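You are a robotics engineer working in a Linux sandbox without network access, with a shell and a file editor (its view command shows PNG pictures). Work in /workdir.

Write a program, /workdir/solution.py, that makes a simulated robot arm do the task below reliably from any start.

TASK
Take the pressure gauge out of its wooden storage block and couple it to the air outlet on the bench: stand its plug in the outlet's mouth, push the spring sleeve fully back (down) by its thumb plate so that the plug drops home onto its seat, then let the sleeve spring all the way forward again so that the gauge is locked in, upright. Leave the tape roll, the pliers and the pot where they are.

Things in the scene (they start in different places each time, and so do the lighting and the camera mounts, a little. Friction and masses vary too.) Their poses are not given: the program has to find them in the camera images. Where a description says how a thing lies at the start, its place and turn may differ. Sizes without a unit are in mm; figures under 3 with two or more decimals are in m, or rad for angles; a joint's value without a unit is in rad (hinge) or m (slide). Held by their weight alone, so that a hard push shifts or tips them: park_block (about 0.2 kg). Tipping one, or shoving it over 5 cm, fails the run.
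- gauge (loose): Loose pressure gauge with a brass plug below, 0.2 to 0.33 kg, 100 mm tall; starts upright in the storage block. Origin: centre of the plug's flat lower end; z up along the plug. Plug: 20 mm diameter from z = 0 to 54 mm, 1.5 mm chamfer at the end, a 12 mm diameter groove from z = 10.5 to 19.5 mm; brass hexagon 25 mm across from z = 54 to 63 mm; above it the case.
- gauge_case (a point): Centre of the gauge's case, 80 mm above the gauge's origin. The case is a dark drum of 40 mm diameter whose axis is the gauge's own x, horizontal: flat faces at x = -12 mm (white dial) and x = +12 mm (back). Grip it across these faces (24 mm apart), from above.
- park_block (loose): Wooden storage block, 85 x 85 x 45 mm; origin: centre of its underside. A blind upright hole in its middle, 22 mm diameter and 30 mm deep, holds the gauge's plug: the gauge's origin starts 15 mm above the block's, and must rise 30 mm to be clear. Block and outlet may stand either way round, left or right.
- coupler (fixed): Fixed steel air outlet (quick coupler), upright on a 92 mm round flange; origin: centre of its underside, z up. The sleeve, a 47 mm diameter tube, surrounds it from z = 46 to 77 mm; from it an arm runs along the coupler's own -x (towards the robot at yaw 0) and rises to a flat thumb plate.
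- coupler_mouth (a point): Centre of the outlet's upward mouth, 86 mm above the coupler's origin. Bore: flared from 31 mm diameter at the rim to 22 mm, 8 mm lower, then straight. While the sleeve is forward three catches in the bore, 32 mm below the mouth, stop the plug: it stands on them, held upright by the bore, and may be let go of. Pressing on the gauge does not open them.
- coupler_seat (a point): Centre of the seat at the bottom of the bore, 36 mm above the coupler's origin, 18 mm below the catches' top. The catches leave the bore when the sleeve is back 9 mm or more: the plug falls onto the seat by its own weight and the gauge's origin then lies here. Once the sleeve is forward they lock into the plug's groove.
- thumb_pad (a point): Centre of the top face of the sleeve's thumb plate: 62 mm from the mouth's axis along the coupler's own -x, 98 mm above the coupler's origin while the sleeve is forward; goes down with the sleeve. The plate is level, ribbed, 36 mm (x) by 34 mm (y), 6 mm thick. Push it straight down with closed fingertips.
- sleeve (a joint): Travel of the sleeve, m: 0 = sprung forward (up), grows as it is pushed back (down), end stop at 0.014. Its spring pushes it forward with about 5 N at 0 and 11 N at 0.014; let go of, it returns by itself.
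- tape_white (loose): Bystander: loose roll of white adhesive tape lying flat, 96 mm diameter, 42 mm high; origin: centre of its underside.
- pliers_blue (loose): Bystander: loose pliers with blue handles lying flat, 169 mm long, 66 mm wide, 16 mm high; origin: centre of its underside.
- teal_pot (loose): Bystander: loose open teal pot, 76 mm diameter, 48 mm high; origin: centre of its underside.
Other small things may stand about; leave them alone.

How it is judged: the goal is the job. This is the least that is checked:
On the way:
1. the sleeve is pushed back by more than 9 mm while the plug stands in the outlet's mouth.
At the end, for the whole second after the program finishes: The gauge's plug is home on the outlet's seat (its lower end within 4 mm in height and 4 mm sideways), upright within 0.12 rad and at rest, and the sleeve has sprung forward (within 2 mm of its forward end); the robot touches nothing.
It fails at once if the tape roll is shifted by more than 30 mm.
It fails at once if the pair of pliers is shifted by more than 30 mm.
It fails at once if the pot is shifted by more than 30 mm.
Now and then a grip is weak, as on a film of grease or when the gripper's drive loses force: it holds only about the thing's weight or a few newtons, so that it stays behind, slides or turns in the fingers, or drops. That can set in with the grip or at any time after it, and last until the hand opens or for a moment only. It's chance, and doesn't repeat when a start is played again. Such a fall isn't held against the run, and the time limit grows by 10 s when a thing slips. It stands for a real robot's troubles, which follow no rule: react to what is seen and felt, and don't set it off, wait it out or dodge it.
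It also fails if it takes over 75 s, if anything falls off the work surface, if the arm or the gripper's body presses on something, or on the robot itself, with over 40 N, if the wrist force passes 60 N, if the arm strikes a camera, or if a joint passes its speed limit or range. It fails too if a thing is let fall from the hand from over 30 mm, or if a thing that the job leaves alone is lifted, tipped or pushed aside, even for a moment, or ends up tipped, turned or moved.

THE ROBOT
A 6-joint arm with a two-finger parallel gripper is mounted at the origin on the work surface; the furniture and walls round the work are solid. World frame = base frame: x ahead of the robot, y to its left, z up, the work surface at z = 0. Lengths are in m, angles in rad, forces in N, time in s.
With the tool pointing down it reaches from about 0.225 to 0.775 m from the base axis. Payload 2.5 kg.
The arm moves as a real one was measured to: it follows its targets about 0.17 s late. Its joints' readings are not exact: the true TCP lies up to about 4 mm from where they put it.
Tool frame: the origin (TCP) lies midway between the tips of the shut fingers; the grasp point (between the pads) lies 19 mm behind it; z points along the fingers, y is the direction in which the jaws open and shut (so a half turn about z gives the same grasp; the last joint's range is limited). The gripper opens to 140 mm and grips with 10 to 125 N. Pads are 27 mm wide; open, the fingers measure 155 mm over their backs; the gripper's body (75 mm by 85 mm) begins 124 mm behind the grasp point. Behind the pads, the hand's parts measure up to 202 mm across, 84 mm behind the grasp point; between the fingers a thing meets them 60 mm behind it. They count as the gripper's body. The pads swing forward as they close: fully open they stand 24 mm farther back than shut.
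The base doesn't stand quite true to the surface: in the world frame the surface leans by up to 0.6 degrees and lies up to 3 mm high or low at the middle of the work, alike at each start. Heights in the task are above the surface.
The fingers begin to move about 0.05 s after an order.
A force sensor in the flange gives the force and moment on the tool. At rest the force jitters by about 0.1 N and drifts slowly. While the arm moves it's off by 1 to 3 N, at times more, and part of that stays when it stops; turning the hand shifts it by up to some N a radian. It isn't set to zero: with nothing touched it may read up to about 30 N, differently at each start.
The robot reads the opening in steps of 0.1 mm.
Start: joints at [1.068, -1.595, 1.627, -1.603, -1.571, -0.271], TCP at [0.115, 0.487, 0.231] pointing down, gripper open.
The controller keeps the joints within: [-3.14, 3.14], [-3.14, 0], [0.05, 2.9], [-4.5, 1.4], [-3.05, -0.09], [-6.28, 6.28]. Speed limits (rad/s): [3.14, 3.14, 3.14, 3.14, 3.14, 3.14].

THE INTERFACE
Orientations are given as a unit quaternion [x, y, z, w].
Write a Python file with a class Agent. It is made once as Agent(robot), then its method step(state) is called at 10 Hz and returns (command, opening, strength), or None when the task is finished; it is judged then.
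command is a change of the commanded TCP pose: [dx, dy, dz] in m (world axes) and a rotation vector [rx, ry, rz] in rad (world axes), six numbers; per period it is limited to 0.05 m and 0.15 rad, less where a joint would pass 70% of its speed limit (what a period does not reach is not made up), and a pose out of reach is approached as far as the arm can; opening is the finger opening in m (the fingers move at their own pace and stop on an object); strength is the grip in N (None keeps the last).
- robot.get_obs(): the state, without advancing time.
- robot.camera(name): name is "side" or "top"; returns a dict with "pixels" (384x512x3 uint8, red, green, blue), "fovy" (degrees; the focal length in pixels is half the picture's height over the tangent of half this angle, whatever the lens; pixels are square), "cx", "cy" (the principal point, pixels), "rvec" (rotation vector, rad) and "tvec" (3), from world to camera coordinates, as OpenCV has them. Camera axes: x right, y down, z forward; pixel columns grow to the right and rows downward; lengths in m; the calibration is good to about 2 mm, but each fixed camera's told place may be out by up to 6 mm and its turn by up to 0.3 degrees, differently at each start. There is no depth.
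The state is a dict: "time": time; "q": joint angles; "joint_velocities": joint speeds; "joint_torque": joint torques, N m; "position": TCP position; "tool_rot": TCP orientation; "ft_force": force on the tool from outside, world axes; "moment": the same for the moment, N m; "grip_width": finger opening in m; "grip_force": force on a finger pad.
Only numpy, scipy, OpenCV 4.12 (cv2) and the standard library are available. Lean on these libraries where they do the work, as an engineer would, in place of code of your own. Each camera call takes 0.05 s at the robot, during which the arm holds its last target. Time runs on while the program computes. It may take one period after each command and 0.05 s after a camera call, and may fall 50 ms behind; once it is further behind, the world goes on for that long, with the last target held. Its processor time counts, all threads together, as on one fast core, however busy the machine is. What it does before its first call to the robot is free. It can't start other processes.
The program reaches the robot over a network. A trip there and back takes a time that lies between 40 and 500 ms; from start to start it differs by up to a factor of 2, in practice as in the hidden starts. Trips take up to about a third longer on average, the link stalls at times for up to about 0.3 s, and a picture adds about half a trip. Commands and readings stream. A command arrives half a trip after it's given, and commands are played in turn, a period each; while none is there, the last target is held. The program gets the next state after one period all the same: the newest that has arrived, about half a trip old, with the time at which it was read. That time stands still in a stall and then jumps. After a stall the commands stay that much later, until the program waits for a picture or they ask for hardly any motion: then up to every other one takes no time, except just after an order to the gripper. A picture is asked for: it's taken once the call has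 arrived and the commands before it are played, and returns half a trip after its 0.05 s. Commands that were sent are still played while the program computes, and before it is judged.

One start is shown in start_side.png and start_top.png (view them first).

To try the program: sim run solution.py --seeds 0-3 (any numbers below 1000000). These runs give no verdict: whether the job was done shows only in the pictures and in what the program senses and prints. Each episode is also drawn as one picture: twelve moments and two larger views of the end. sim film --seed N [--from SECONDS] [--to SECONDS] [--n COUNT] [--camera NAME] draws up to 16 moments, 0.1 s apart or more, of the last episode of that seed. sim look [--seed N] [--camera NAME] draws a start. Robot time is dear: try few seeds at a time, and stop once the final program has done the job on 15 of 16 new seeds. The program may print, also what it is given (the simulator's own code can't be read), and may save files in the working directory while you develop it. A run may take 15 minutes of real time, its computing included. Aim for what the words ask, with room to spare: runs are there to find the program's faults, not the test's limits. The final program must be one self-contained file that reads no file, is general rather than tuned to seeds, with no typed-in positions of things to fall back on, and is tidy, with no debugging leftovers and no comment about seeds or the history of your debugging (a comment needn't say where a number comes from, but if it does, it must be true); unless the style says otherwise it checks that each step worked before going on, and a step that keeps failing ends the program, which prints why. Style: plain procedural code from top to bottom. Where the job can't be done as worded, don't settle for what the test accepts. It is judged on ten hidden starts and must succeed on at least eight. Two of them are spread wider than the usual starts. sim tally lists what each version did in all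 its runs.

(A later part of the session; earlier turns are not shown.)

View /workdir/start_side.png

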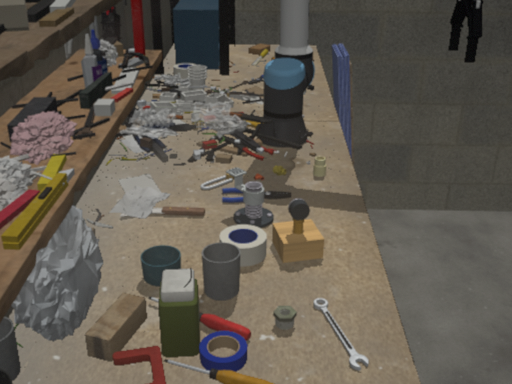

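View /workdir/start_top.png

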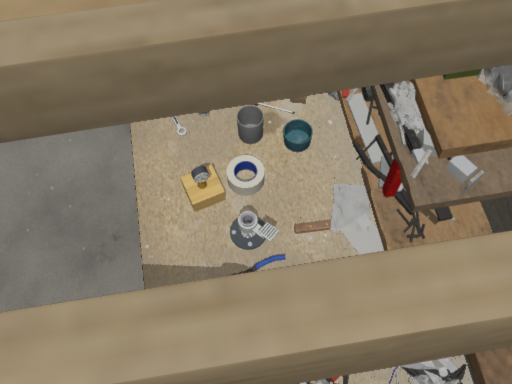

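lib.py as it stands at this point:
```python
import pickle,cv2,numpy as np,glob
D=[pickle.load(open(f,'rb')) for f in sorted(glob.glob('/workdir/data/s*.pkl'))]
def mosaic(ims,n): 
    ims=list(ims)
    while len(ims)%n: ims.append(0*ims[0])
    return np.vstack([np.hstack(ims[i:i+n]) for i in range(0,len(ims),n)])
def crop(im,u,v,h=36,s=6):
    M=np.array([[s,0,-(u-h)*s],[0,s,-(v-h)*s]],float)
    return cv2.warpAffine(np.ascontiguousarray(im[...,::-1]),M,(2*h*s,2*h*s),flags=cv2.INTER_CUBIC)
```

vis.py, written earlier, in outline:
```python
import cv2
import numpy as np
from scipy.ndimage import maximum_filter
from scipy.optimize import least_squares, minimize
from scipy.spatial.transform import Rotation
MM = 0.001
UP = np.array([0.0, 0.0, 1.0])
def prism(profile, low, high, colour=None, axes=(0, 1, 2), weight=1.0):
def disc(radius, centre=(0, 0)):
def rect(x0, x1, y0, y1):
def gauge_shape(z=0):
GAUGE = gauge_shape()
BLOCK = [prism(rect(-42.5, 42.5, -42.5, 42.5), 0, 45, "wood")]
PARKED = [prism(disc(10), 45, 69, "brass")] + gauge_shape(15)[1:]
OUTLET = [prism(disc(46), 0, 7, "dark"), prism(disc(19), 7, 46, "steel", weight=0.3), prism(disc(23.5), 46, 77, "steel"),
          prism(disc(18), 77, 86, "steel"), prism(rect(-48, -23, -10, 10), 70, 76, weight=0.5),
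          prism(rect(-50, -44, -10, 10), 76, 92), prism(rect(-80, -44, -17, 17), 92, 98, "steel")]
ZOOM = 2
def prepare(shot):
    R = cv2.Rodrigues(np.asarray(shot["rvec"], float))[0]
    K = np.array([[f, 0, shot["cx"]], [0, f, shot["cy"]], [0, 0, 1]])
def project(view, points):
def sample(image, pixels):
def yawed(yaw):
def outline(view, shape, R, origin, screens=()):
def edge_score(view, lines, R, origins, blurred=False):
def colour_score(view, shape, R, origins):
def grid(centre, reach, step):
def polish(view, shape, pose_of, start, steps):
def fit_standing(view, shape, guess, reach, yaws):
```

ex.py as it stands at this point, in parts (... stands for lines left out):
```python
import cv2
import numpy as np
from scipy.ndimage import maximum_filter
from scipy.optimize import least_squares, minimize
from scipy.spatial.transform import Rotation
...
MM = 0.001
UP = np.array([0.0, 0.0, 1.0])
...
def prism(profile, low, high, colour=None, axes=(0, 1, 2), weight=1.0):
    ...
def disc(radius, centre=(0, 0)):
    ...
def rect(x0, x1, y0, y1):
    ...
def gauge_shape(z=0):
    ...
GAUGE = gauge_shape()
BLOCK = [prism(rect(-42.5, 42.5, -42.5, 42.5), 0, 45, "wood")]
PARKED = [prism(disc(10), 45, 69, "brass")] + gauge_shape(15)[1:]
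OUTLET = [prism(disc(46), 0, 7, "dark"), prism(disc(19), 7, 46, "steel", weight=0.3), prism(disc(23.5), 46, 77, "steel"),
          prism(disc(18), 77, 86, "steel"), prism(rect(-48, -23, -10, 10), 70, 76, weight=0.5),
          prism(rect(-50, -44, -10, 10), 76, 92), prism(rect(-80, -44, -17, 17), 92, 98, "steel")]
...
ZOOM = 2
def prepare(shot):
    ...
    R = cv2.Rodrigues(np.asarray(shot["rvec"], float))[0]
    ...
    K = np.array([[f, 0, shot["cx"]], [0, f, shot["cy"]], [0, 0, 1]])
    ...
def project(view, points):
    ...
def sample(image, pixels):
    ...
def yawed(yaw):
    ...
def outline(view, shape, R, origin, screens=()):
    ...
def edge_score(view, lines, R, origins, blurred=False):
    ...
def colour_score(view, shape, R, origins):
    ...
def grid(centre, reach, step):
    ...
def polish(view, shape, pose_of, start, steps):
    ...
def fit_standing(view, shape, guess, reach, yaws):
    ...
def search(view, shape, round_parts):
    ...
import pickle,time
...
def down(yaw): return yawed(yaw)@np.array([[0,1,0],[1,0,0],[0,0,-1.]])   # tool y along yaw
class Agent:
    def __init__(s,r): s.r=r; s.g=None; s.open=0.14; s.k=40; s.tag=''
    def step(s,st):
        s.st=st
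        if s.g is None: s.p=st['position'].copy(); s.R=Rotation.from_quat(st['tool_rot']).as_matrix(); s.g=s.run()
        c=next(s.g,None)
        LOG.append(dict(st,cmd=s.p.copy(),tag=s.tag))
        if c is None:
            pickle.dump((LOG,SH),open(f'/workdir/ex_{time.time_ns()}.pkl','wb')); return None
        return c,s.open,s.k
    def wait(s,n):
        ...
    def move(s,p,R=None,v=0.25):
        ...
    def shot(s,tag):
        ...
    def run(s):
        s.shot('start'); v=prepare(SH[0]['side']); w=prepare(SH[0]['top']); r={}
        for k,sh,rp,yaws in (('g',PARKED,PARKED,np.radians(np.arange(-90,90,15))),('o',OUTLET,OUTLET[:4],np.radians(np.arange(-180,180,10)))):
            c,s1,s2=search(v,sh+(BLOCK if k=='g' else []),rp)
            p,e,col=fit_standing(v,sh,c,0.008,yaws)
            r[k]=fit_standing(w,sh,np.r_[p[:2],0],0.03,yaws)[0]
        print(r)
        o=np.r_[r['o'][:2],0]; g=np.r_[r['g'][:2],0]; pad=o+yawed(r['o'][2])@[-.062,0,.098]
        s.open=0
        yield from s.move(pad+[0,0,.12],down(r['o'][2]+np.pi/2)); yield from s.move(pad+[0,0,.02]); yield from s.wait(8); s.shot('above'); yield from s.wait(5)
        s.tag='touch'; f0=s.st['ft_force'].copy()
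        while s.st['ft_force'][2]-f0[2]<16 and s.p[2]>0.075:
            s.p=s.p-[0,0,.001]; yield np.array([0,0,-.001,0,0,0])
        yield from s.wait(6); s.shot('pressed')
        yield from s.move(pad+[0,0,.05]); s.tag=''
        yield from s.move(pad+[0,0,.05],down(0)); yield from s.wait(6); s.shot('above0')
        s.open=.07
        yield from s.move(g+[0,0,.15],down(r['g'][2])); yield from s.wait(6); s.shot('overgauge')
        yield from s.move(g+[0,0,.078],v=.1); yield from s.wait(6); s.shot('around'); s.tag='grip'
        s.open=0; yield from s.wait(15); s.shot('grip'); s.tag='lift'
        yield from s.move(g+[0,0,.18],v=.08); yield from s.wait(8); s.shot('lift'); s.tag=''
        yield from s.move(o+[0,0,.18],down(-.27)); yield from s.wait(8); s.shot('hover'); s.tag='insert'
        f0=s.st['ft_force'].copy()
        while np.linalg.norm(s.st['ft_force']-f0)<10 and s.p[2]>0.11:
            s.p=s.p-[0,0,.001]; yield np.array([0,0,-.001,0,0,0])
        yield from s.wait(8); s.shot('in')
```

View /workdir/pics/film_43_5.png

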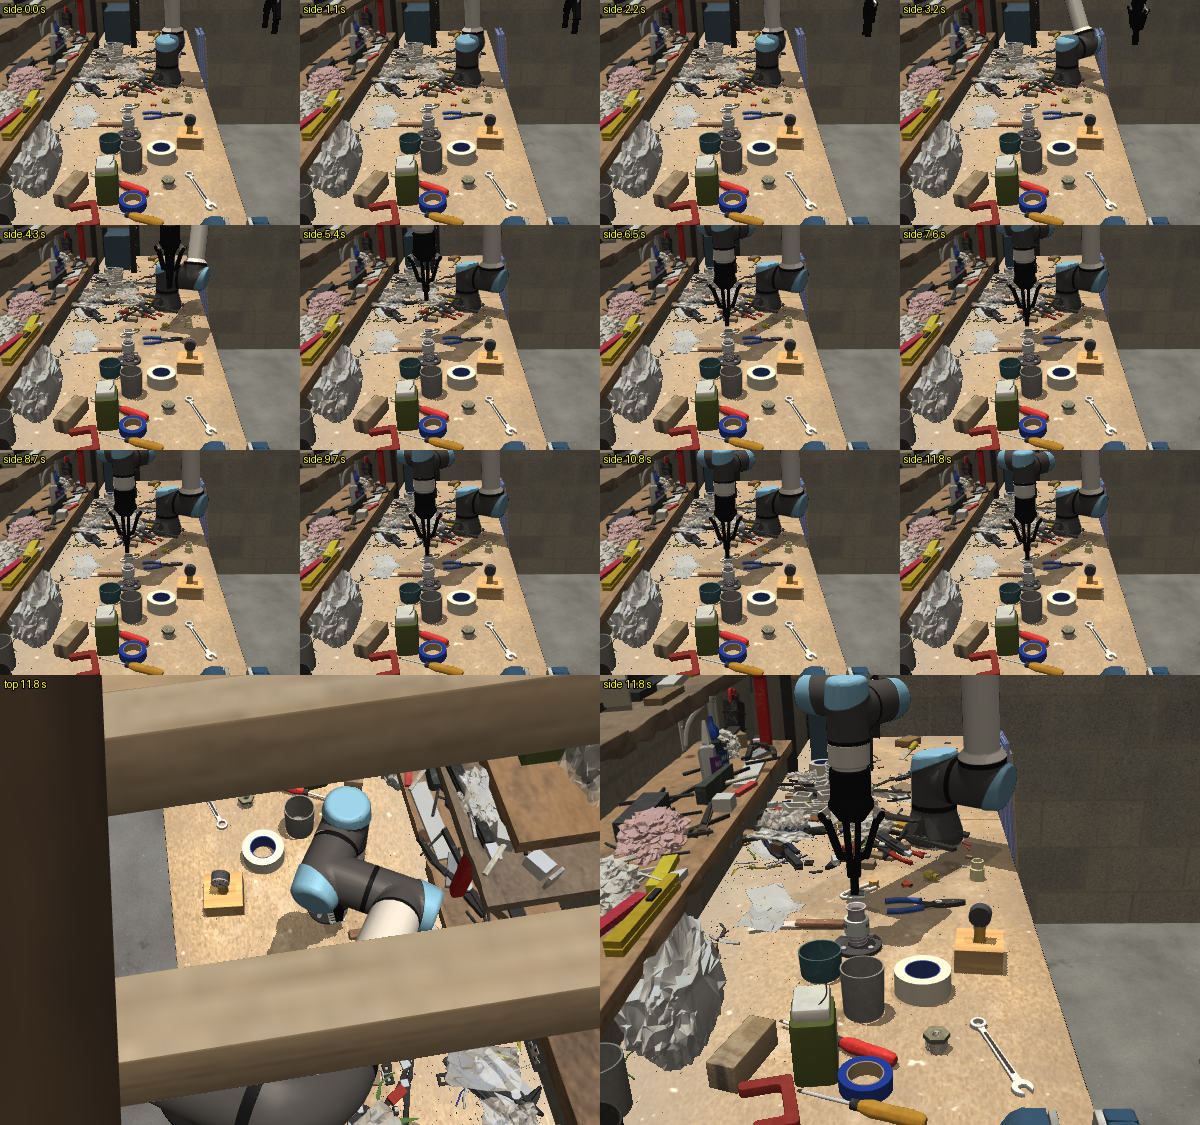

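```bash
cd /workdir; python3 - <<'E'
s=open('ex.py').read()
s=s.replace("f0[2]<16 and","f0[2]<3 and").replace("yield from s.wait(6); s.shot('pressed')","""yield from s.wait(6); s.shot('touched')
        while s.st['ft_force'][2]-f0[2]<14 and s.p[2]>0.075:
            s.p=s.p-[0,0,.0003]; yield np.array([0,0,-.0003,0,0,0])
        yield from s.wait(6); s.shot('pressed')""")
s=s.replace("<10 and s.p[2]>0.11:\n            s.p=s.p-[0,0,.001]; yield np.array([0,0,-.001,0,0,0])","<5 and s.p[2]>0.11:\n            s.p=s.p-[0,0,.0004]; yield np.array([0,0,-.0004,0,0,0])")
s=s.replace("s.tag='insert'","yield from s.move(o+[0,0,.155]); yield from s.wait(8); s.shot('hover2'); s.tag='insert'")
s=s.replace("        if c is None:\n            pickle.dump((LOG,SH),open(f'/workdir/ex_{time.time_ns()}.pkl','wb')); return None","        if c is None or len(LOG)%10==0: pickle.dump((LOG,SH),open('/workdir/ex.pkl','wb'))\n        if c is None: return None")
open('ex.py','w').write(s)
E
sim run ex.py --seeds 5; python3 - <<'E'
import pickle,numpy as np
from lib import *; from vis import *
np.set_printoptions(precision=2,suppress=True,linewidth=200)
L,S=pickle.load(open('ex.pkl','rb'))
for i,l in enumerate(L):
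    if l['tag'] and (l['tag']!='insert' or i%2==0 or i>len(L)-25) or i%8==0: print(i,l['tag'],round(l['time'],2),l['cmd']*1e3,(l['position']-l['cmd'])*1e3,l['ft_force'],l['moment']*100,round(l['grip_width']*1e3,1),round(l['grip_force'],1))
ims=[]
for s in S[1:]:
    v=prepare(s['side']); u=project(v,s['st']['position']); im=crop(s['side']['pixels'],*u,54,4); cv2.circle(im,(216,216),2,(0,255,0),-1); cv2.putText(im,s['tag'],(2,14),0,.5,(0,0,255),2); ims.append(im)
cv2.imwrite('z.png',mosaic(ims,4))
E
```

View /workdir/z.png

```text
seed 5: ran (40.37 s, 1.19 s of it while the program computed)
  peaks (forces smoothed over 0.04 s; joint_speed as a share of its limit): {'wrist_N': 33.75, 'joint_speed': 0.61}
  printed:
    {'g': array([ 0.62154692, -0.0987931 , -0.46307199]), 'o': array([ 0.50865435, -0.29848333, -0.21379392])}
seed 5 drawn, picture: /workdir/pics/film_44_5.png
1 run
0  0.0 [115.49 485.17 231.17] [-0.63  1.47  0.03] [ 1.04 -6.53 -1.37] [-39.52 -12.03  25.96] 140.0 0.0
8  2.52 [163.66 373.59 229.27] [-35.21  82.06   1.48] [ 0.74 -7.06 -1.51] [-35.5   -8.54  25.2 ] 0.1 0.0
16  3.33 [266.94 134.29 225.17] [-59.06 140.82   2.87] [-0.39 -7.27  0.35] [-34.77  -4.76  18.79] 0.0 0.0
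24  4.13 [ 377.02 -120.74  220.81] [-59.83 143.68   2.67] [-1.05 -6.56 -2.35] [-41.22  -2.93   7.03] 0.0 0.0
32  4.93 [ 442.39 -272.18  218.22] [-30.26  71.32   1.61] [-1.06 -8.38 -1.32] [-53.     0.99  -9.8 ] 0.0 0.0
40  5.73 [ 448.07 -285.33  124.7 ] [-0.13  0.47 88.81] [ 0.72 -9.11  0.99] [-56.31  -3.6  -12.73] 0.0 0.0
48  6.53 [ 448.07 -285.33  118.  ] [-0.02  0.01  0.21] [ 0.46 -8.8  -0.92] [-50.96  -3.32 -11.33] 0.0 0.0
55 touch 7.8 [ 448.07 -285.33  117.  ] [-0. -0.  1.] [ 0.14 -9.01 -0.61] [-53.55  -2.78 -13.36] 0.0 0.0
56 touch 7.91 [ 448.07 -285.33  116.  ] [-0. -0.  2.] [ 0.36 -9.42 -0.86] [-52.89  -1.23 -14.18] 0.0 0.0
57 touch 8.01 [ 448.07 -285.33  115.  ] [-0.   -0.    2.99] [ 0.48 -8.95 -0.49] [-53.37  -2.26 -12.67] 0.0 0.0
58 touch 8.1 [ 448.07 -285.33  114.  ] [ 0.01 -0.01  3.75] [ 0.52 -8.86 -0.7 ] [-50.97  -1.55 -13.53] 0.0 0.0
59 touch 8.21 [ 448.07 -285.33  113.  ] [ 0.01 -0.01  3.97] [ 0.02 -9.32 -0.17] [-54.46  -1.15 -13.28] 0.0 0.0
60 touch 8.31 [ 448.07 -285.33  112.  ] [ 0.   -0.01  4.04] [ 0.2  -9.38 -0.88] [-53.77  -1.12 -13.72] 0.0 0.0
61 touch 8.41 [ 448.07 -285.33  111.  ] [ 0.   -0.    4.06] [ 0.7  -9.21 -1.22] [-52.87  -4.91 -12.37] 0.0 0.0
62 touch 8.48 [ 448.07 -285.33  110.  ] [ 0.   -0.    4.32] [ 0.38 -9.35 -0.81] [-52.54  -5.48 -12.59] 0.0 0.0
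63 touch 8.61 [ 448.07 -285.33  109.  ] [0.   0.   4.07] [ 0.73 -9.18 -0.68] [-54.28  -4.16 -13.52] 0.0 0.0
64 touch 8.71 [ 448.07 -285.33  108.  ] [-0.    0.    4.07] [ 0.87 -9.52 -0.64] [-55.25  -3.76 -12.38] 0.0 0.0
65 touch 8.81 [ 448.07 -285.33  107.  ] [ 0.   -0.    4.07] [ 0.18 -9.31 -0.46] [-55.21   0.51 -14.95] 0.0 0.0
66 touch 8.9 [ 448.07 -285.33  106.  ] [ 0.   -0.    4.16] [ 0.2  -9.88 -0.57] [-56.88  -0.14 -16.34] 0.0 0.0
67 touch 9.01 [ 448.07 -285.33  105.  ] [0.   0.   4.08] [-0.1  -9.77 -0.98] [-56.61  -0.64 -16.26] 0.0 0.0
68 touch 9.11 [ 448.07 -285.33  104.  ] [ 0.   -0.    4.07] [ 0.25 -8.77 -0.55] [-53.92  -1.58 -14.29] 0.0 0.0
69 touch 9.2 [ 448.07 -285.33  103.  ] [0.   0.   4.16] [ 0.71 -9.41 -0.52] [-56.61  -5.13 -12.5 ] 0.0 0.0
70 touch 9.31 [ 448.07 -285.33  102.  ] [-0.   -0.01  4.07] [ 0.03 -9.27  0.12] [-56.73  -4.7  -13.92] 0.0 0.0
71 touch 9.41 [ 448.07 -285.33  101.  ] [-0.    0.    4.07] [ 0.21 -9.69 -0.55] [-57.59  -3.26 -13.18] 0.0 0.0
72 touch 9.49 [ 448.07 -285.33  100.  ] [-0.   -0.    4.23] [ 0.18 -9.75  0.07] [-58.74  -0.54 -14.24] 0.0 0.0
73 touch 9.61 [ 448.07 -285.33   99.  ] [-0.    0.    4.07] [ 0.08 -9.43  0.19] [-58.79  -1.85 -12.51] 0.0 0.0
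74 touch 9.71 [ 448.07 -285.33   98.  ] [0.   0.   4.08] [ 0.57 -9.14 -0.44] [-55.35  -2.56 -12.82] 0.0 0.0
75 touch 9.81 [ 448.07 -285.33   97.  ] [-0.   -0.    4.07] [ 0.05 -8.88 -0.19] [-53.78  -2.17 -12.97] 0.0 0.0
76 touch 9.9 [ 448.07 -285.33   96.  ] [-0.   -0.    4.15] [ 0.02 -8.87 -0.49] [-53.49  -2.58 -14.76] 0.0 0.0
77 touch 10.01 [ 448.07 -285.33   95.  ] [ 0.   -0.01  4.07] [ 0.48 -9.73 -1.17] [-55.2   -3.19 -12.19] 0.0 0.0
78 touch 10.11 [ 448.07 -285.33   94.  ] [-0.   -0.    4.07] [ 0.95 -9.3  -1.13] [-54.44  -4.94 -12.74] 0.0 0.0
79 touch 10.2 [ 448.07 -285.33   93.  ] [ 0.   -0.    4.15] [ 0.51 -9.54 -1.42] [-54.58  -1.84 -14.21] 0.0 0.0
80 touch 10.31 [ 448.07 -285.33   93.  ] [ 0.02 -0.03  3.19] [-0.77 -8.62  2.68] [-17.41  35.81 -11.51] 0.0 1.8
81 touch 10.4 [ 448.07 -285.33   93.  ] [ 0.03 -0.04  2.37] [-1.05 -8.42  2.85] [-16.11  39.26 -11.35] 0.0 2.0
82 touch 10.51 [ 448.07 -285.33   93.  ] [ 0.04 -0.05  1.32] [-1.25 -7.77  3.37] [ -5.52  43.65 -11.62] 0.0 2.3
83 touch 10.61 [ 448.07 -285.33   93.  ] [ 0.04 -0.04  0.64] [-1.39 -7.91  3.14] [ -8.19  43.61 -13.31] 0.0 2.4
84 touch 10.71 [ 448.07 -285.33   93.  ] [ 0.04 -0.05  0.39] [-1.44 -7.81  4.05] [ -5.88  46.14 -10.86] 0.0 2.4
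85 touch 10.81 [ 448.07 -285.33   93.  ] [ 0.04 -0.05  0.32] [-1.12 -7.86  3.89] [ -5.24  47.6  -11.47] 0.0 2.5
86 touch 10.91 [ 448.07 -285.33   92.7 ] [ 0.05 -0.05  0.6 ] [-1.72 -7.98  3.64] [ -6.5   48.67 -12.29] 0.0 2.5
87 touch 11.53 [ 448.07 -285.33   92.4 ] [ 0.05 -0.05  0.89] [-1.41 -7.92  3.85] [ -6.32  48.65 -13.06] 0.0 2.5
88 touch 11.62 [ 448.07 -285.33   92.1 ] [ 0.05 -0.05  1.18] [-1.35 -8.14  3.79] [ -6.29  48.85 -12.18] 0.0 2.5
89 touch 11.72 [ 448.07 -285.33   91.8 ] [ 0.05 -0.05  1.4 ] [-1.57 -8.04  4.47] [ -3.27  48.17 -11.82] 0.0 2.5
90 touch 11.82 [ 448.07 -285.33   91.5 ] [ 0.05 -0.05  1.46] [-1.74 -7.91  4.31] [ -4.05  52.2  -14.53] 0.0 2.5
91 touch 11.92 [ 448.07 -285.33   91.2 ] [ 0.05 -0.05  1.51] [-1.81 -8.48  4.17] [ -1.94  53.81 -12.46] 0.0 2.6
92 touch 12.02 [ 448.07 -285.33   90.9 ] [ 0.05 -0.05  1.54] [-1.43 -7.98  4.55] [ -3.52  52.99 -13.58] 0.0 2.7
93 touch 12.12 [ 448.07 -285.33   90.6 ] [ 0.06 -0.06  1.56] [-1.   -7.92  4.66] [ -0.66  53.67 -11.93] 0.0 2.7
94 touch 12.22 [ 448.07 -285.33   90.3 ] [ 0.06 -0.06  1.54] [-1.22 -7.62  4.73] [  0.53  55.43 -12.31] 0.0 2.8
95 touch 12.3 [ 448.07 -285.33   90.  ] [ 0.06 -0.05  1.63] [-2.06 -7.54  4.42] [  0.    56.57 -14.33] 0.0 2.8
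96 touch 12.43 [ 448.07 -285.33   89.7 ] [ 0.06 -0.06  1.58] [-1.61 -7.67  4.78] [  2.13  57.51 -13.59] 0.0 2.9
97 touch 12.53 [ 448.07 -285.33   89.4 ] [ 0.07 -0.06  1.59] [-1.7  -8.03  4.62] [  3.94  60.46 -14.49] 0.0 3.0
98 touch 12.61 [ 448.07 -285.33   89.1 ] [ 0.07 -0.06  1.65] [-1.95 -7.53  4.86] [  2.25  59.64 -13.78] 0.0 3.0
99 touch 12.72 [ 448.07 -285.33   88.8 ] [ 0.07 -0.06  1.61] [-1.87 -8.06  5.64] [  3.82  61.18 -15.59] 0.0 3.1
100 touch 12.82 [ 448.07 -285.33   88.5 ] [ 0.07 -0.07  1.64] [-2.15 -7.32  5.75] [  5.34  63.7  -17.34] 0.0 3.2
101 touch 12.93 [ 448.07 -285.33   88.2 ] [ 0.08 -0.07  1.63] [-1.99 -7.59  6.09] [  5.91  63.41 -15.02] 0.0 3.2
102 touch 13.02 [ 448.07 -285.33   87.9 ] [ 0.08 -0.07  1.66] [-2.09 -7.98  5.68] [  6.94  64.44 -13.95] 0.0 3.3
103 touch 13.12 [ 448.07 -285.33   87.6 ] [ 0.08 -0.07  1.64] [-2.46 -7.56  5.44] [  9.24  65.81 -14.7 ] 0.0 3.4
104 touch 13.22 [ 448.07 -285.33   87.3 ] [ 0.08 -0.07  1.65] [-2.23 -7.7   5.86] [  8.88  65.37 -14.43] 0.0 3.4
105 touch 13.32 [ 448.07 -285.33   87.  ] [ 0.09 -0.07  1.66] [-1.76 -8.04  5.5 ] [ 11.5   65.76 -12.9 ] 0.0 3.5
106 touch 13.43 [ 448.07 -285.33   86.7 ] [ 0.09 -0.07  1.67] [-2.   -7.92  5.74] [ 10.7   69.45 -14.73] 0.0 3.6
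107 touch 13.52 [ 448.07 -285.33   86.4 ] [ 0.09 -0.07  1.7 ] [-2.2  -7.68  6.15] [ 14.33  69.55 -14.82] 0.0 3.6
108 touch 13.62 [ 448.07 -285.33   86.1 ] [ 0.09 -0.07  1.68] [-2.2  -8.14  6.3 ] [ 14.96  68.81 -14.09] 0.0 3.7
109 touch 13.72 [ 448.07 -285.33   85.8 ] [ 0.1  -0.08  1.71] [-2.27 -7.94  6.07] [ 15.83  72.04 -14.37] 0.0 3.8
110 touch 13.82 [ 448.07 -285.33   85.5 ] [ 0.1  -0.08  1.7 ] [-2.13 -7.27  5.94] [ 19.53  71.59 -12.87] 0.0 3.8
111 touch 13.93 [ 448.07 -285.33   85.2 ] [ 0.1  -0.08  1.7 ] [-2.18 -7.26  6.64] [ 18.77  71.18 -12.03] 0.0 3.9
112 touch 14.03 [ 448.07 -285.33   84.9 ] [ 0.1  -0.09  1.71] [-2.09 -7.62  6.83] [ 17.52  73.56 -13.59] 0.0 4.0
113 touch 14.12 [ 448.07 -285.33   84.6 ] [ 0.11 -0.09  1.72] [-2.59 -7.46  6.93] [ 20.37  75.18 -13.57] 0.0 4.0
114 touch 14.22 [ 448.07 -285.33   84.3 ] [ 0.11 -0.09  1.75] [-2.67 -7.53  7.31] [ 21.92  74.3  -11.76] 0.0 4.1
115 touch 14.32 [ 448.07 -285.33   84.  ] [ 0.11 -0.09  1.73] [-2.25 -7.51  7.17] [ 24.68  76.65 -13.84] 0.0 4.2
116 touch 14.43 [ 448.07 -285.33   83.7 ] [ 0.12 -0.09  1.75] [-2.21 -7.16  7.47] [ 26.58  77.81 -13.53] 0.0 4.2
117 touch 14.53 [ 448.07 -285.33   83.4 ] [ 0.12 -0.09  1.76] [-2.51 -7.32  7.62] [ 27.1   79.25 -14.18] 0.0 4.3
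118 touch 14.62 [ 448.07 -285.33   83.1 ] [ 0.12 -0.09  1.75] [-2.46 -6.72  7.36] [ 31.06  79.44 -13.73] 0.0 4.4
119 touch 14.72 [ 448.07 -285.33   82.8 ] [ 0.12 -0.1   1.77] [-2.88 -7.07  8.07] [ 27.99  82.57 -14.21] 0.0 4.4
120 touch 14.82 [ 448.07 -285.33   82.5 ] [ 0.13 -0.1   1.78] [-3.02 -6.91  8.04] [ 28.42  84.98 -16.74] 0.0 4.5
121 touch 14.92 [ 448.07 -285.33   82.2 ] [ 0.13 -0.1   1.8 ] [-2.85 -6.89  8.63] [ 28.6   85.88 -14.67] 0.0 4.5
122 touch 15.02 [ 448.07 -285.33   81.9 ] [ 0.13 -0.1   1.81] [-3.25 -6.84  9.12] [ 30.96  87.04 -13.35] 0.0 4.6
123 touch 15.12 [ 448.07 -285.33   81.6 ] [ 0.13 -0.1   1.8 ] [-3.24 -7.29  8.67] [ 30.37  88.89 -16.08] 0.0 4.7
124 touch 15.22 [ 448.07 -285.33   81.3 ] [ 0.14 -0.11  1.83] [-3.64 -7.    8.85] [ 33.4   91.47 -15.84] 0.0 4.7
125 touch 15.26 [ 448.07 -285.33   81.  ] [ 0.14 -0.1   2.01] [-3.73 -6.8   8.84] [ 35.73  89.15 -16.96] 0.0 4.8
126 touch 15.43 [ 448.07 -285.33   80.7 ] [ 0.14 -0.11  1.82] [-2.87 -6.78  8.64] [ 39.25  91.19 -14.43] 0.0 4.9
127 touch 15.52 [ 448.07 -285.33   80.4 ] [ 0.15 -0.12  1.97] [-4.75 -5.98 11.52] [ 64.34 121.65 -15.27] 0.0 6.2
128 touch 15.62 [ 448.07 -285.33   80.4 ] [ 0.16 -0.15  1.92] [-5.52 -4.18 14.38] [ 99.11 162.55 -13.85] 0.0 7.9
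129 touch 15.72 [ 448.07 -285.33   80.4 ] [ 0.17 -0.18  1.85] [-7.24 -3.6  19.34] [145.58 214.94 -13.25] 0.0 10.1
130 touch 15.82 [ 448.07 -285.33   80.4 ] [ 0.18 -0.21  1.77] [-8.78 -2.43 23.7 ] [190.62 269.39 -13.46] 0.0 12.3
131 touch 15.93 [ 448.07 -285.33   80.4 ] [ 0.19 -0.24  1.72] [-10.48  -0.74  28.06] [233.09 319.48 -12.61] 0.0 14.3
132 touch 16.02 [ 448.07 -285.33   80.4 ] [ 0.2  -0.25  1.69] [-11.08  -0.73  29.17] [250.03 341.67 -14.33] 0.0 15.1
133 touch 16.12 [ 448.07 -285.33   80.4 ] [ 0.2  -0.26  1.69] [-11.26   0.13  29.92] [255.28 347.11 -13.58] 0.0 15.3
134 touch 16.23 [ 448.07 -285.33   86.86] [ 0.2  -0.26 -4.77] [-11.29  -0.43  29.63] [257.43 348.63 -14.23] 0.0 15.3
135 touch 16.93 [ 448.07 -285.33  103.76] [  0.2   -0.26 -21.67] [-10.99   0.02  29.8 ] [257.06 347.35 -11.79] 0.0 15.4
136 touch 17.02 [ 448.07 -285.33  124.64] [  0.2   -0.26 -42.55] [-11.62   0.11  29.73] [258.11 347.5  -14.31] 0.0 15.4
137 touch 17.1 [ 448.07 -285.33  141.54] [  0.13  -0.09 -59.01] [-3.41 -6.79  7.83] [ 39.19  94.92 -15.11] 0.0 4.8
138 touch 17.23 [ 448.07 -285.33  148.  ] [  0.04  -0.02 -58.24] [-0.62 -8.13  2.55] [ -4.22  38.15 -11.99] 0.0 2.8
144  17.82 [ 448.07 -285.33  148.  ] [ 0.04 -0.04 -0.4 ] [-0.46 -9.38 -2.14] [-49.36   5.23 -14.56] 0.0 0.0
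152  18.62 [ 448.07 -285.33  148.  ] [-0.    0.01 -0.  ] [-0.83 -7.75 -1.75] [-43.    -4.17  11.16] 0.0 0.0
160  19.43 [ 448.07 -285.33  148.  ] [-0.  0.  0.] [ 1.38 -7.24 -1.46] [-40.69 -16.3   28.36] 0.0 0.0
168  20.75 [ 524.35 -203.3   148.88] [-63.98 -69.01  -0.73] [ 0.37 -8.64 -1.92] [-51.34  -1.6   26.97] 69.7 0.0
176  21.53 [621.55 -98.79 150.  ] [-27.06 -29.88  -0.19] [ 1.11 -6.7  -1.53] [-38.46 -20.12  29.28] 70.0 0.0
184  22.89 [621.55 -98.79 135.16] [ 0.   -0.   14.82] [ 2.1  -6.59 -1.24] [-41.49 -18.34  28.91] 70.0 0.0
192  23.69 [621.55 -98.79  78.  ] [ 0.05 -0.01 16.99] [ 1.03 -7.36 -1.23] [-45.36 -13.46  29.77] 70.0 0.0
198 grip 24.28 [621.55 -98.79  78.  ] [-0.01  0.01  0.03] [ 1.61 -7.01 -0.87] [-42.95 -13.73  29.63] 70.0 0.0
199 grip 24.96 [621.55 -98.79  78.  ] [-0.01 -0.   -0.  ] [ 1.6  -7.26 -1.01] [-41.88 -14.45  29.26] 70.0 0.0
200 grip 25.06 [621.55 -98.79  78.  ] [-0.    0.01 -0.  ] [ 1.4  -7.01 -1.51] [-44.22 -14.96  29.27] 67.7 0.0
201 grip 25.16 [621.55 -98.79  78.  ] [-0.01  0.01 -0.  ] [ 1.65 -7.47 -1.22] [-43.97 -14.45  29.02] 43.5 0.0
202 grip 25.26 [621.55 -98.79  78.  ] [ 0.24 -0.11  0.25] [ 0.61 -7.32  0.57] [-45.12  -6.89  29.56] 22.7 42.4
203 grip 25.36 [621.55 -98.79  78.  ] [ 0.21 -0.07  0.26] [ 2.09 -7.26  1.05] [-44.52 -30.06  29.74] 22.7 42.5
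204 grip 25.44 [621.55 -98.79  78.  ] [ 0.21 -0.07  0.27] [ 1.76 -7.28  0.86] [-44.56 -31.3   30.53] 22.7 42.5
205 grip 25.56 [621.55 -98.79  78.  ] [ 0.21 -0.07  0.27] [ 1.75 -7.26  1.03] [-44.84 -32.08  30.29] 22.7 42.5
206 grip 25.65 [621.55 -98.79  78.  ] [ 0.21 -0.07  0.27] [ 1.56 -7.17  0.58] [-43.32 -30.11  28.79] 22.7 42.5
207 grip 25.76 [621.55 -98.79  78.  ] [ 0.21 -0.07  0.27] [ 1.69 -7.76  0.98] [-45.79 -31.04  29.08] 22.7 42.5
208 grip 25.86 [621.55 -98.79  78.  ] [ 0.21 -0.07  0.27] [ 1.56 -7.6   1.27] [-46.03 -29.74  30.05] 22.7 42.5
209 grip 25.95 [621.55 -98.79  78.  ] [ 0.21 -0.07  0.27] [ 1.59 -7.63  0.78] [-44.82 -31.46  30.68] 22.7 42.5
210 grip 26.06 [621.55 -98.79  78.  ] [ 0.21 -0.07  0.27] [ 1.36 -7.4   1.29] [-46.1  -33.11  30.52] 22.7 42.5
211 grip 26.14 [621.55 -98.79  78.  ] [ 0.21 -0.07  0.27] [ 1.76 -7.44  0.92] [-45.08 -29.81  29.17] 22.7 42.5
212 grip 26.26 [621.55 -98.79  78.  ] [ 0.21 -0.07  0.27] [ 1.48 -7.65  1.28] [-44.36 -30.48  30.19] 22.7 42.5
213 lift 26.36 [621.55 -98.79  79.11] [ 0.21 -0.07 -0.85] [ 1.82 -6.94  0.86] [-45.34 -29.59  28.83] 22.7 42.5
214 lift 26.99 [621.55 -98.79  82.41] [ 0.21 -0.07 -4.14] [ 1.73 -7.29  0.98] [-45.5  -29.97  29.17] 22.7 42.5
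215 lift 27.09 [621.55 -98.79  87.74] [ 0.21 -0.07 -9.46] [ 2.05 -7.17  0.32] [-46.13 -36.86  30.03] 22.7 42.4
216 lift 27.19 [621.55 -98.79  94.87] [ -0.05   0.02 -16.46] [ 1.78 -7.11 -4.65] [-50.68 -31.07  30.45] 22.7 41.9
217 lift 27.28 [621.55 -98.79 103.5 ] [ -0.22   0.07 -23.97] [ 1.38 -7.   -4.71] [-49.63 -25.69  31.43] 22.7 41.9
218 lift 27.38 [621.55 -98.79 113.24] [ -0.24   0.08 -30.54] [ 1.79 -6.66 -5.14] [-44.63 -18.94  28.61] 22.7 41.9
219 lift 27.49 [621.55 -98.79 123.67] [ -0.26   0.09 -36.01] [ 2.19 -6.62 -4.81] [-42.13 -19.76  29.05] 22.7 41.9
220 lift 27.59 [621.55 -98.79 134.33] [ -0.24   0.08 -40.15] [ 2.19 -7.18 -5.26] [-42.07 -20.48  28.99] 22.7 41.9
221 lift 27.69 [621.55 -98.79 144.76] [ -0.19   0.07 -42.39] [ 2.4  -7.32 -4.58] [-41.47 -20.3   28.74] 22.7 41.9
222 lift 27.79 [621.55 -98.79 154.5 ] [ -0.14   0.05 -42.74] [ 1.4  -6.55 -5.16] [-40.7  -21.83  28.  ] 22.7 41.9
223 lift 27.89 [621.55 -98.79 163.13] [ -0.1    0.03 -41.23] [ 2.29 -6.03 -5.03] [-42.23 -21.96  28.9 ] 22.7 41.9
224 lift 27.99 [621.55 -98.79 170.26] [ -0.07   0.03 -37.93] [ 2.67 -6.81 -4.21] [-39.64 -22.38  28.43] 22.7 41.9
225 lift 28.09 [621.55 -98.79 175.59] [ -0.05   0.02 -32.98] [ 1.99 -6.67 -4.5 ] [-42.85 -22.2   28.4 ] 22.7 41.9
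226 lift 28.18 [621.55 -98.79 178.89] [ -0.04   0.02 -27.37] [ 1.56 -6.5  -4.91] [-42.81 -20.74  27.67] 22.7 41.9
227 lift 28.28 [621.55 -98.79 180.  ] [ -0.04   0.02 -19.76] [ 1.94 -6.26 -5.43] [-39.66 -21.93  27.04] 22.7 41.9
228 lift 28.38 [621.55 -98.79 180.  ] [ -0.05   0.02 -12.39] [ 1.95 -7.13 -4.53] [-41.95 -16.19  26.61] 22.7 41.9
229 lift 28.47 [621.55 -98.79 180.  ] [-0.06  0.02 -7.54] [ 1.38 -6.86 -4.71] [-42.97 -18.83  28.69] 22.7 41.9
230 lift 28.58 [621.55 -98.79 180.  ] [-0.08  0.03 -3.03] [ 1.73 -6.5  -3.9 ] [-41.37 -16.53  28.98] 22.7 41.9
231 lift 28.69 [621.55 -98.79 180.  ] [-0.11  0.04 -1.14] [ 1.1  -6.27 -4.44] [-40.85 -15.57  26.43] 22.7 41.9
232 lift 28.79 [621.55 -98.79 180.  ] [-0.15  0.06 -0.58] [ 1.52 -6.83 -4.61] [-41.16 -18.17  27.16] 22.7 41.9
233 lift 28.89 [621.55 -98.79 180.  ] [-0.15  0.05 -0.4 ] [ 1.47 -6.74 -4.3 ] [-42.01 -17.68  28.92] 22.7 41.9
234 lift 28.99 [621.55 -98.79 180.  ] [-0.17  0.06 -0.36] [ 1.47 -6.65 -4.96] [-40.71 -17.53  26.93] 22.7 41.9
235 lift 29.08 [621.55 -98.79 180.  ] [-0.17  0.06 -0.35] [ 1.62 -6.62 -4.85] [-40.7  -17.54  28.09] 22.7 41.9
240  30.14 [ 579.71 -172.8   180.  ] [38.17 67.98 -0.42] [ 2.61 -5.89 -4.76] [-24.56 -29.06  30.64] 22.7 41.9
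248  30.93 [ 508.65 -298.48  180.  ] [18.73 32.44 -0.28] [ 0.25 -7.41 -5.15] [-49.61  -9.9   24.76] 22.7 42.0
256  31.73 [ 508.65 -298.48  176.34] [-0.13  0.13  3.36] [ 1.46 -7.03 -4.48] [-41.7  -15.97  27.54] 22.7 42.0
264  33.1 [ 508.65 -298.48  155.  ] [-0.18  0.17  0.29] [ 1.91 -6.71 -4.  ] [-40.19 -18.33  28.96] 22.7 42.0
268 insert 33.5 [ 508.65 -298.48  154.6 ] [-0.14  0.13  0.1 ] [ 2.39 -6.95 -4.14] [-42.95 -19.58  30.05] 22.7 42.0
270 insert 34.33 [ 508.65 -298.48  153.8 ] [-0.14  0.13  0.89] [ 2.05 -6.87 -3.77] [-42.9  -19.81  30.62] 22.7 42.0
272 insert 34.53 [ 508.65 -298.48  153.  ] [-0.14  0.13  1.24] [ 2.26 -7.02 -3.84] [-43.55 -19.45  29.42] 22.7 42.0
274 insert 34.73 [ 508.65 -298.48  152.2 ] [-0.14  0.13  1.35] [ 1.76 -6.58 -4.04] [-40.25 -17.54  29.36] 22.7 42.0
276 insert 34.92 [ 508.65 -298.48  151.4 ] [-0.14  0.13  1.35] [ 2.01 -7.03 -3.95] [-42.07 -17.3   28.93] 22.7 42.0
278 insert 35.12 [ 508.65 -298.48  150.6 ] [-0.14  0.13  1.35] [ 1.79 -6.87 -3.74] [-41.93 -15.91  29.26] 22.7 42.0
280 insert 35.33 [ 508.65 -298.48  149.8 ] [-0.14  0.13  1.32] [ 1.58 -7.27 -4.5 ] [-42.59 -17.51  28.46] 22.7 42.0
282 insert 35.53 [ 508.65 -298.48  149.  ] [-0.14  0.13  1.33] [ 1.74 -6.16 -3.99] [-40.67 -16.09  26.42] 22.7 42.0
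284 insert 35.73 [ 508.65 -298.48  148.2 ] [-0.14  0.13  1.33] [ 1.59 -6.44 -3.38] [-42.35 -13.62  26.99] 22.7 42.0
286 insert 35.93 [ 508.65 -298.48  147.4 ] [-0.14  0.13  1.35] [ 1.72 -6.62 -4.23] [-40.94 -14.16  28.03] 22.7 42.0
288 insert 36.13 [ 508.65 -298.48  146.6 ] [-0.14  0.13  1.36] [ 2.04 -6.25 -4.17] [-40.72 -17.83  26.46] 22.7 42.0
289 insert 36.23 [ 508.65 -298.48  146.2 ] [-0.14  0.13  1.36] [ 2.35 -6.61 -4.12] [-39.61 -17.59  27.78] 22.7 42.0
290 insert 36.32 [ 508.65 -298.48  145.8 ] [-0.14  0.13  1.42] [ 2.22 -6.25 -3.59] [-36.89 -18.55  25.39] 22.7 42.0
291 insert 36.43 [ 508.65 -298.48  145.4 ] [-0.14  0.13  1.36] [ 1.94 -6.46 -3.39] [-38.65 -18.16  27.59] 22.7 42.0
292 insert 36.52 [ 508.65 -298.48  145.  ] [-0.14  0.13  1.42] [ 1.88 -6.53 -3.44] [-40.37 -18.57  28.09] 22.7 42.0
293 insert 36.63 [ 508.65 -298.48  144.6 ] [-0.14  0.13  1.36] [ 1.86 -6.85 -4.32] [-42.2  -19.65  26.88] 22.7 42.0
294 insert 36.73 [ 508.65 -298.48  144.2 ] [-0.12  0.11  1.38] [ 2.22 -6.81 -3.01] [-49.03 -23.94  28.49] 22.7 42.0
295 insert 36.83 [ 508.65 -298.48  143.8 ] [-0.07  0.05  1.44] [ 2.1  -7.2  -3.26] [-60.4  -32.08  29.71] 22.7 41.9
296 insert 36.93 [ 508.65 -298.48  143.4 ] [-0.02 -0.02  1.51] [ 2.11 -7.48 -2.73] [-71.55 -41.65  27.98] 22.7 42.0
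297 insert 37.03 [ 508.65 -298.48  143.  ] [ 0.04 -0.09  1.59] [ 2.12 -8.03 -2.09] [-85.4  -52.77  27.94] 22.7 42.0
298 insert 37.13 [ 508.65 -298.48  142.6 ] [ 0.1  -0.17  1.68] [ 2.41 -8.35 -2.48] [-98.99 -63.3   28.45] 22.7 42.0
299 insert 37.19 [ 508.65 -298.48  142.2 ] [ 0.14 -0.22  1.9 ] [ 2.77 -8.48 -1.79] [-107.13  -68.92   27.46] 22.7 42.0
300 insert 37.19 [ 508.65 -298.48  141.8 ] [ 0.14 -0.22  2.3 ] [ 2.77 -8.48 -1.79] [-107.13  -68.92   27.46] 22.7 42.0
301 insert 37.43 [ 508.65 -298.48  141.4 ] [ 0.27 -0.42  2.05] [ 2.86 -9.62 -0.3 ] [-139.89  -86.65   25.27] 22.7 42.1
302 insert 37.53 [ 508.65 -298.48  141.  ] [ 0.29 -0.45  2.36] [ 3.08 -9.53 -0.08] [-143.91  -87.4    27.24] 22.7 42.1
303 insert 37.63 [ 508.65 -298.48  141.  ] [ 0.3  -0.48  2.27] [ 2.83 -9.89 -0.02] [-149.4   -91.36   28.16] 22.7 42.1
304 insert 37.73 [ 508.65 -298.48  141.  ] [ 0.35 -0.55  2.04] [  3.62 -10.37   0.33] [-161.35 -102.77   26.6 ] 22.7 42.1
305 insert 37.83 [ 508.65 -298.48  141.  ] [ 0.41 -0.63  1.77] [  3.8  -10.24   0.73] [-178.23 -114.42   27.71] 22.7 42.2
306 insert 37.93 [ 508.65 -298.48  141.  ] [ 0.48 -0.73  1.47] [  4.3  -10.71   1.36] [-193.13 -125.08   27.36] 22.7 42.2
307 insert 38.03 [ 508.65 -298.48  141.  ] [ 0.48 -0.75  0.95] [  5.35 -11.6   -2.97] [-241.88 -177.12   25.2 ] 22.7 41.5
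308 insert 38.13 [ 508.65 -298.48  141.  ] [ 0.47 -0.77  0.52] [  5.25 -11.3   -2.39] [-240.44 -174.11   24.37] 22.7 41.6
309 insert 38.23 [ 508.65 -298.48  141.  ] [ 0.47 -0.78  0.4 ] [  5.47 -11.8   -2.55] [-242.83 -174.24   24.04] 22.7 41.6
310 insert 38.33 [ 508.65 -298.48  141.  ] [ 0.47 -0.78  0.36] [  5.39 -11.69  -2.74] [-242.12 -173.58   23.45] 22.7 41.6
311 insert 38.43 [ 508.65 -298.48  141.  ] [ 0.48 -0.78  0.35] [  5.86 -11.39  -2.56] [-240.88 -172.04   23.35] 22.7 41.5
```

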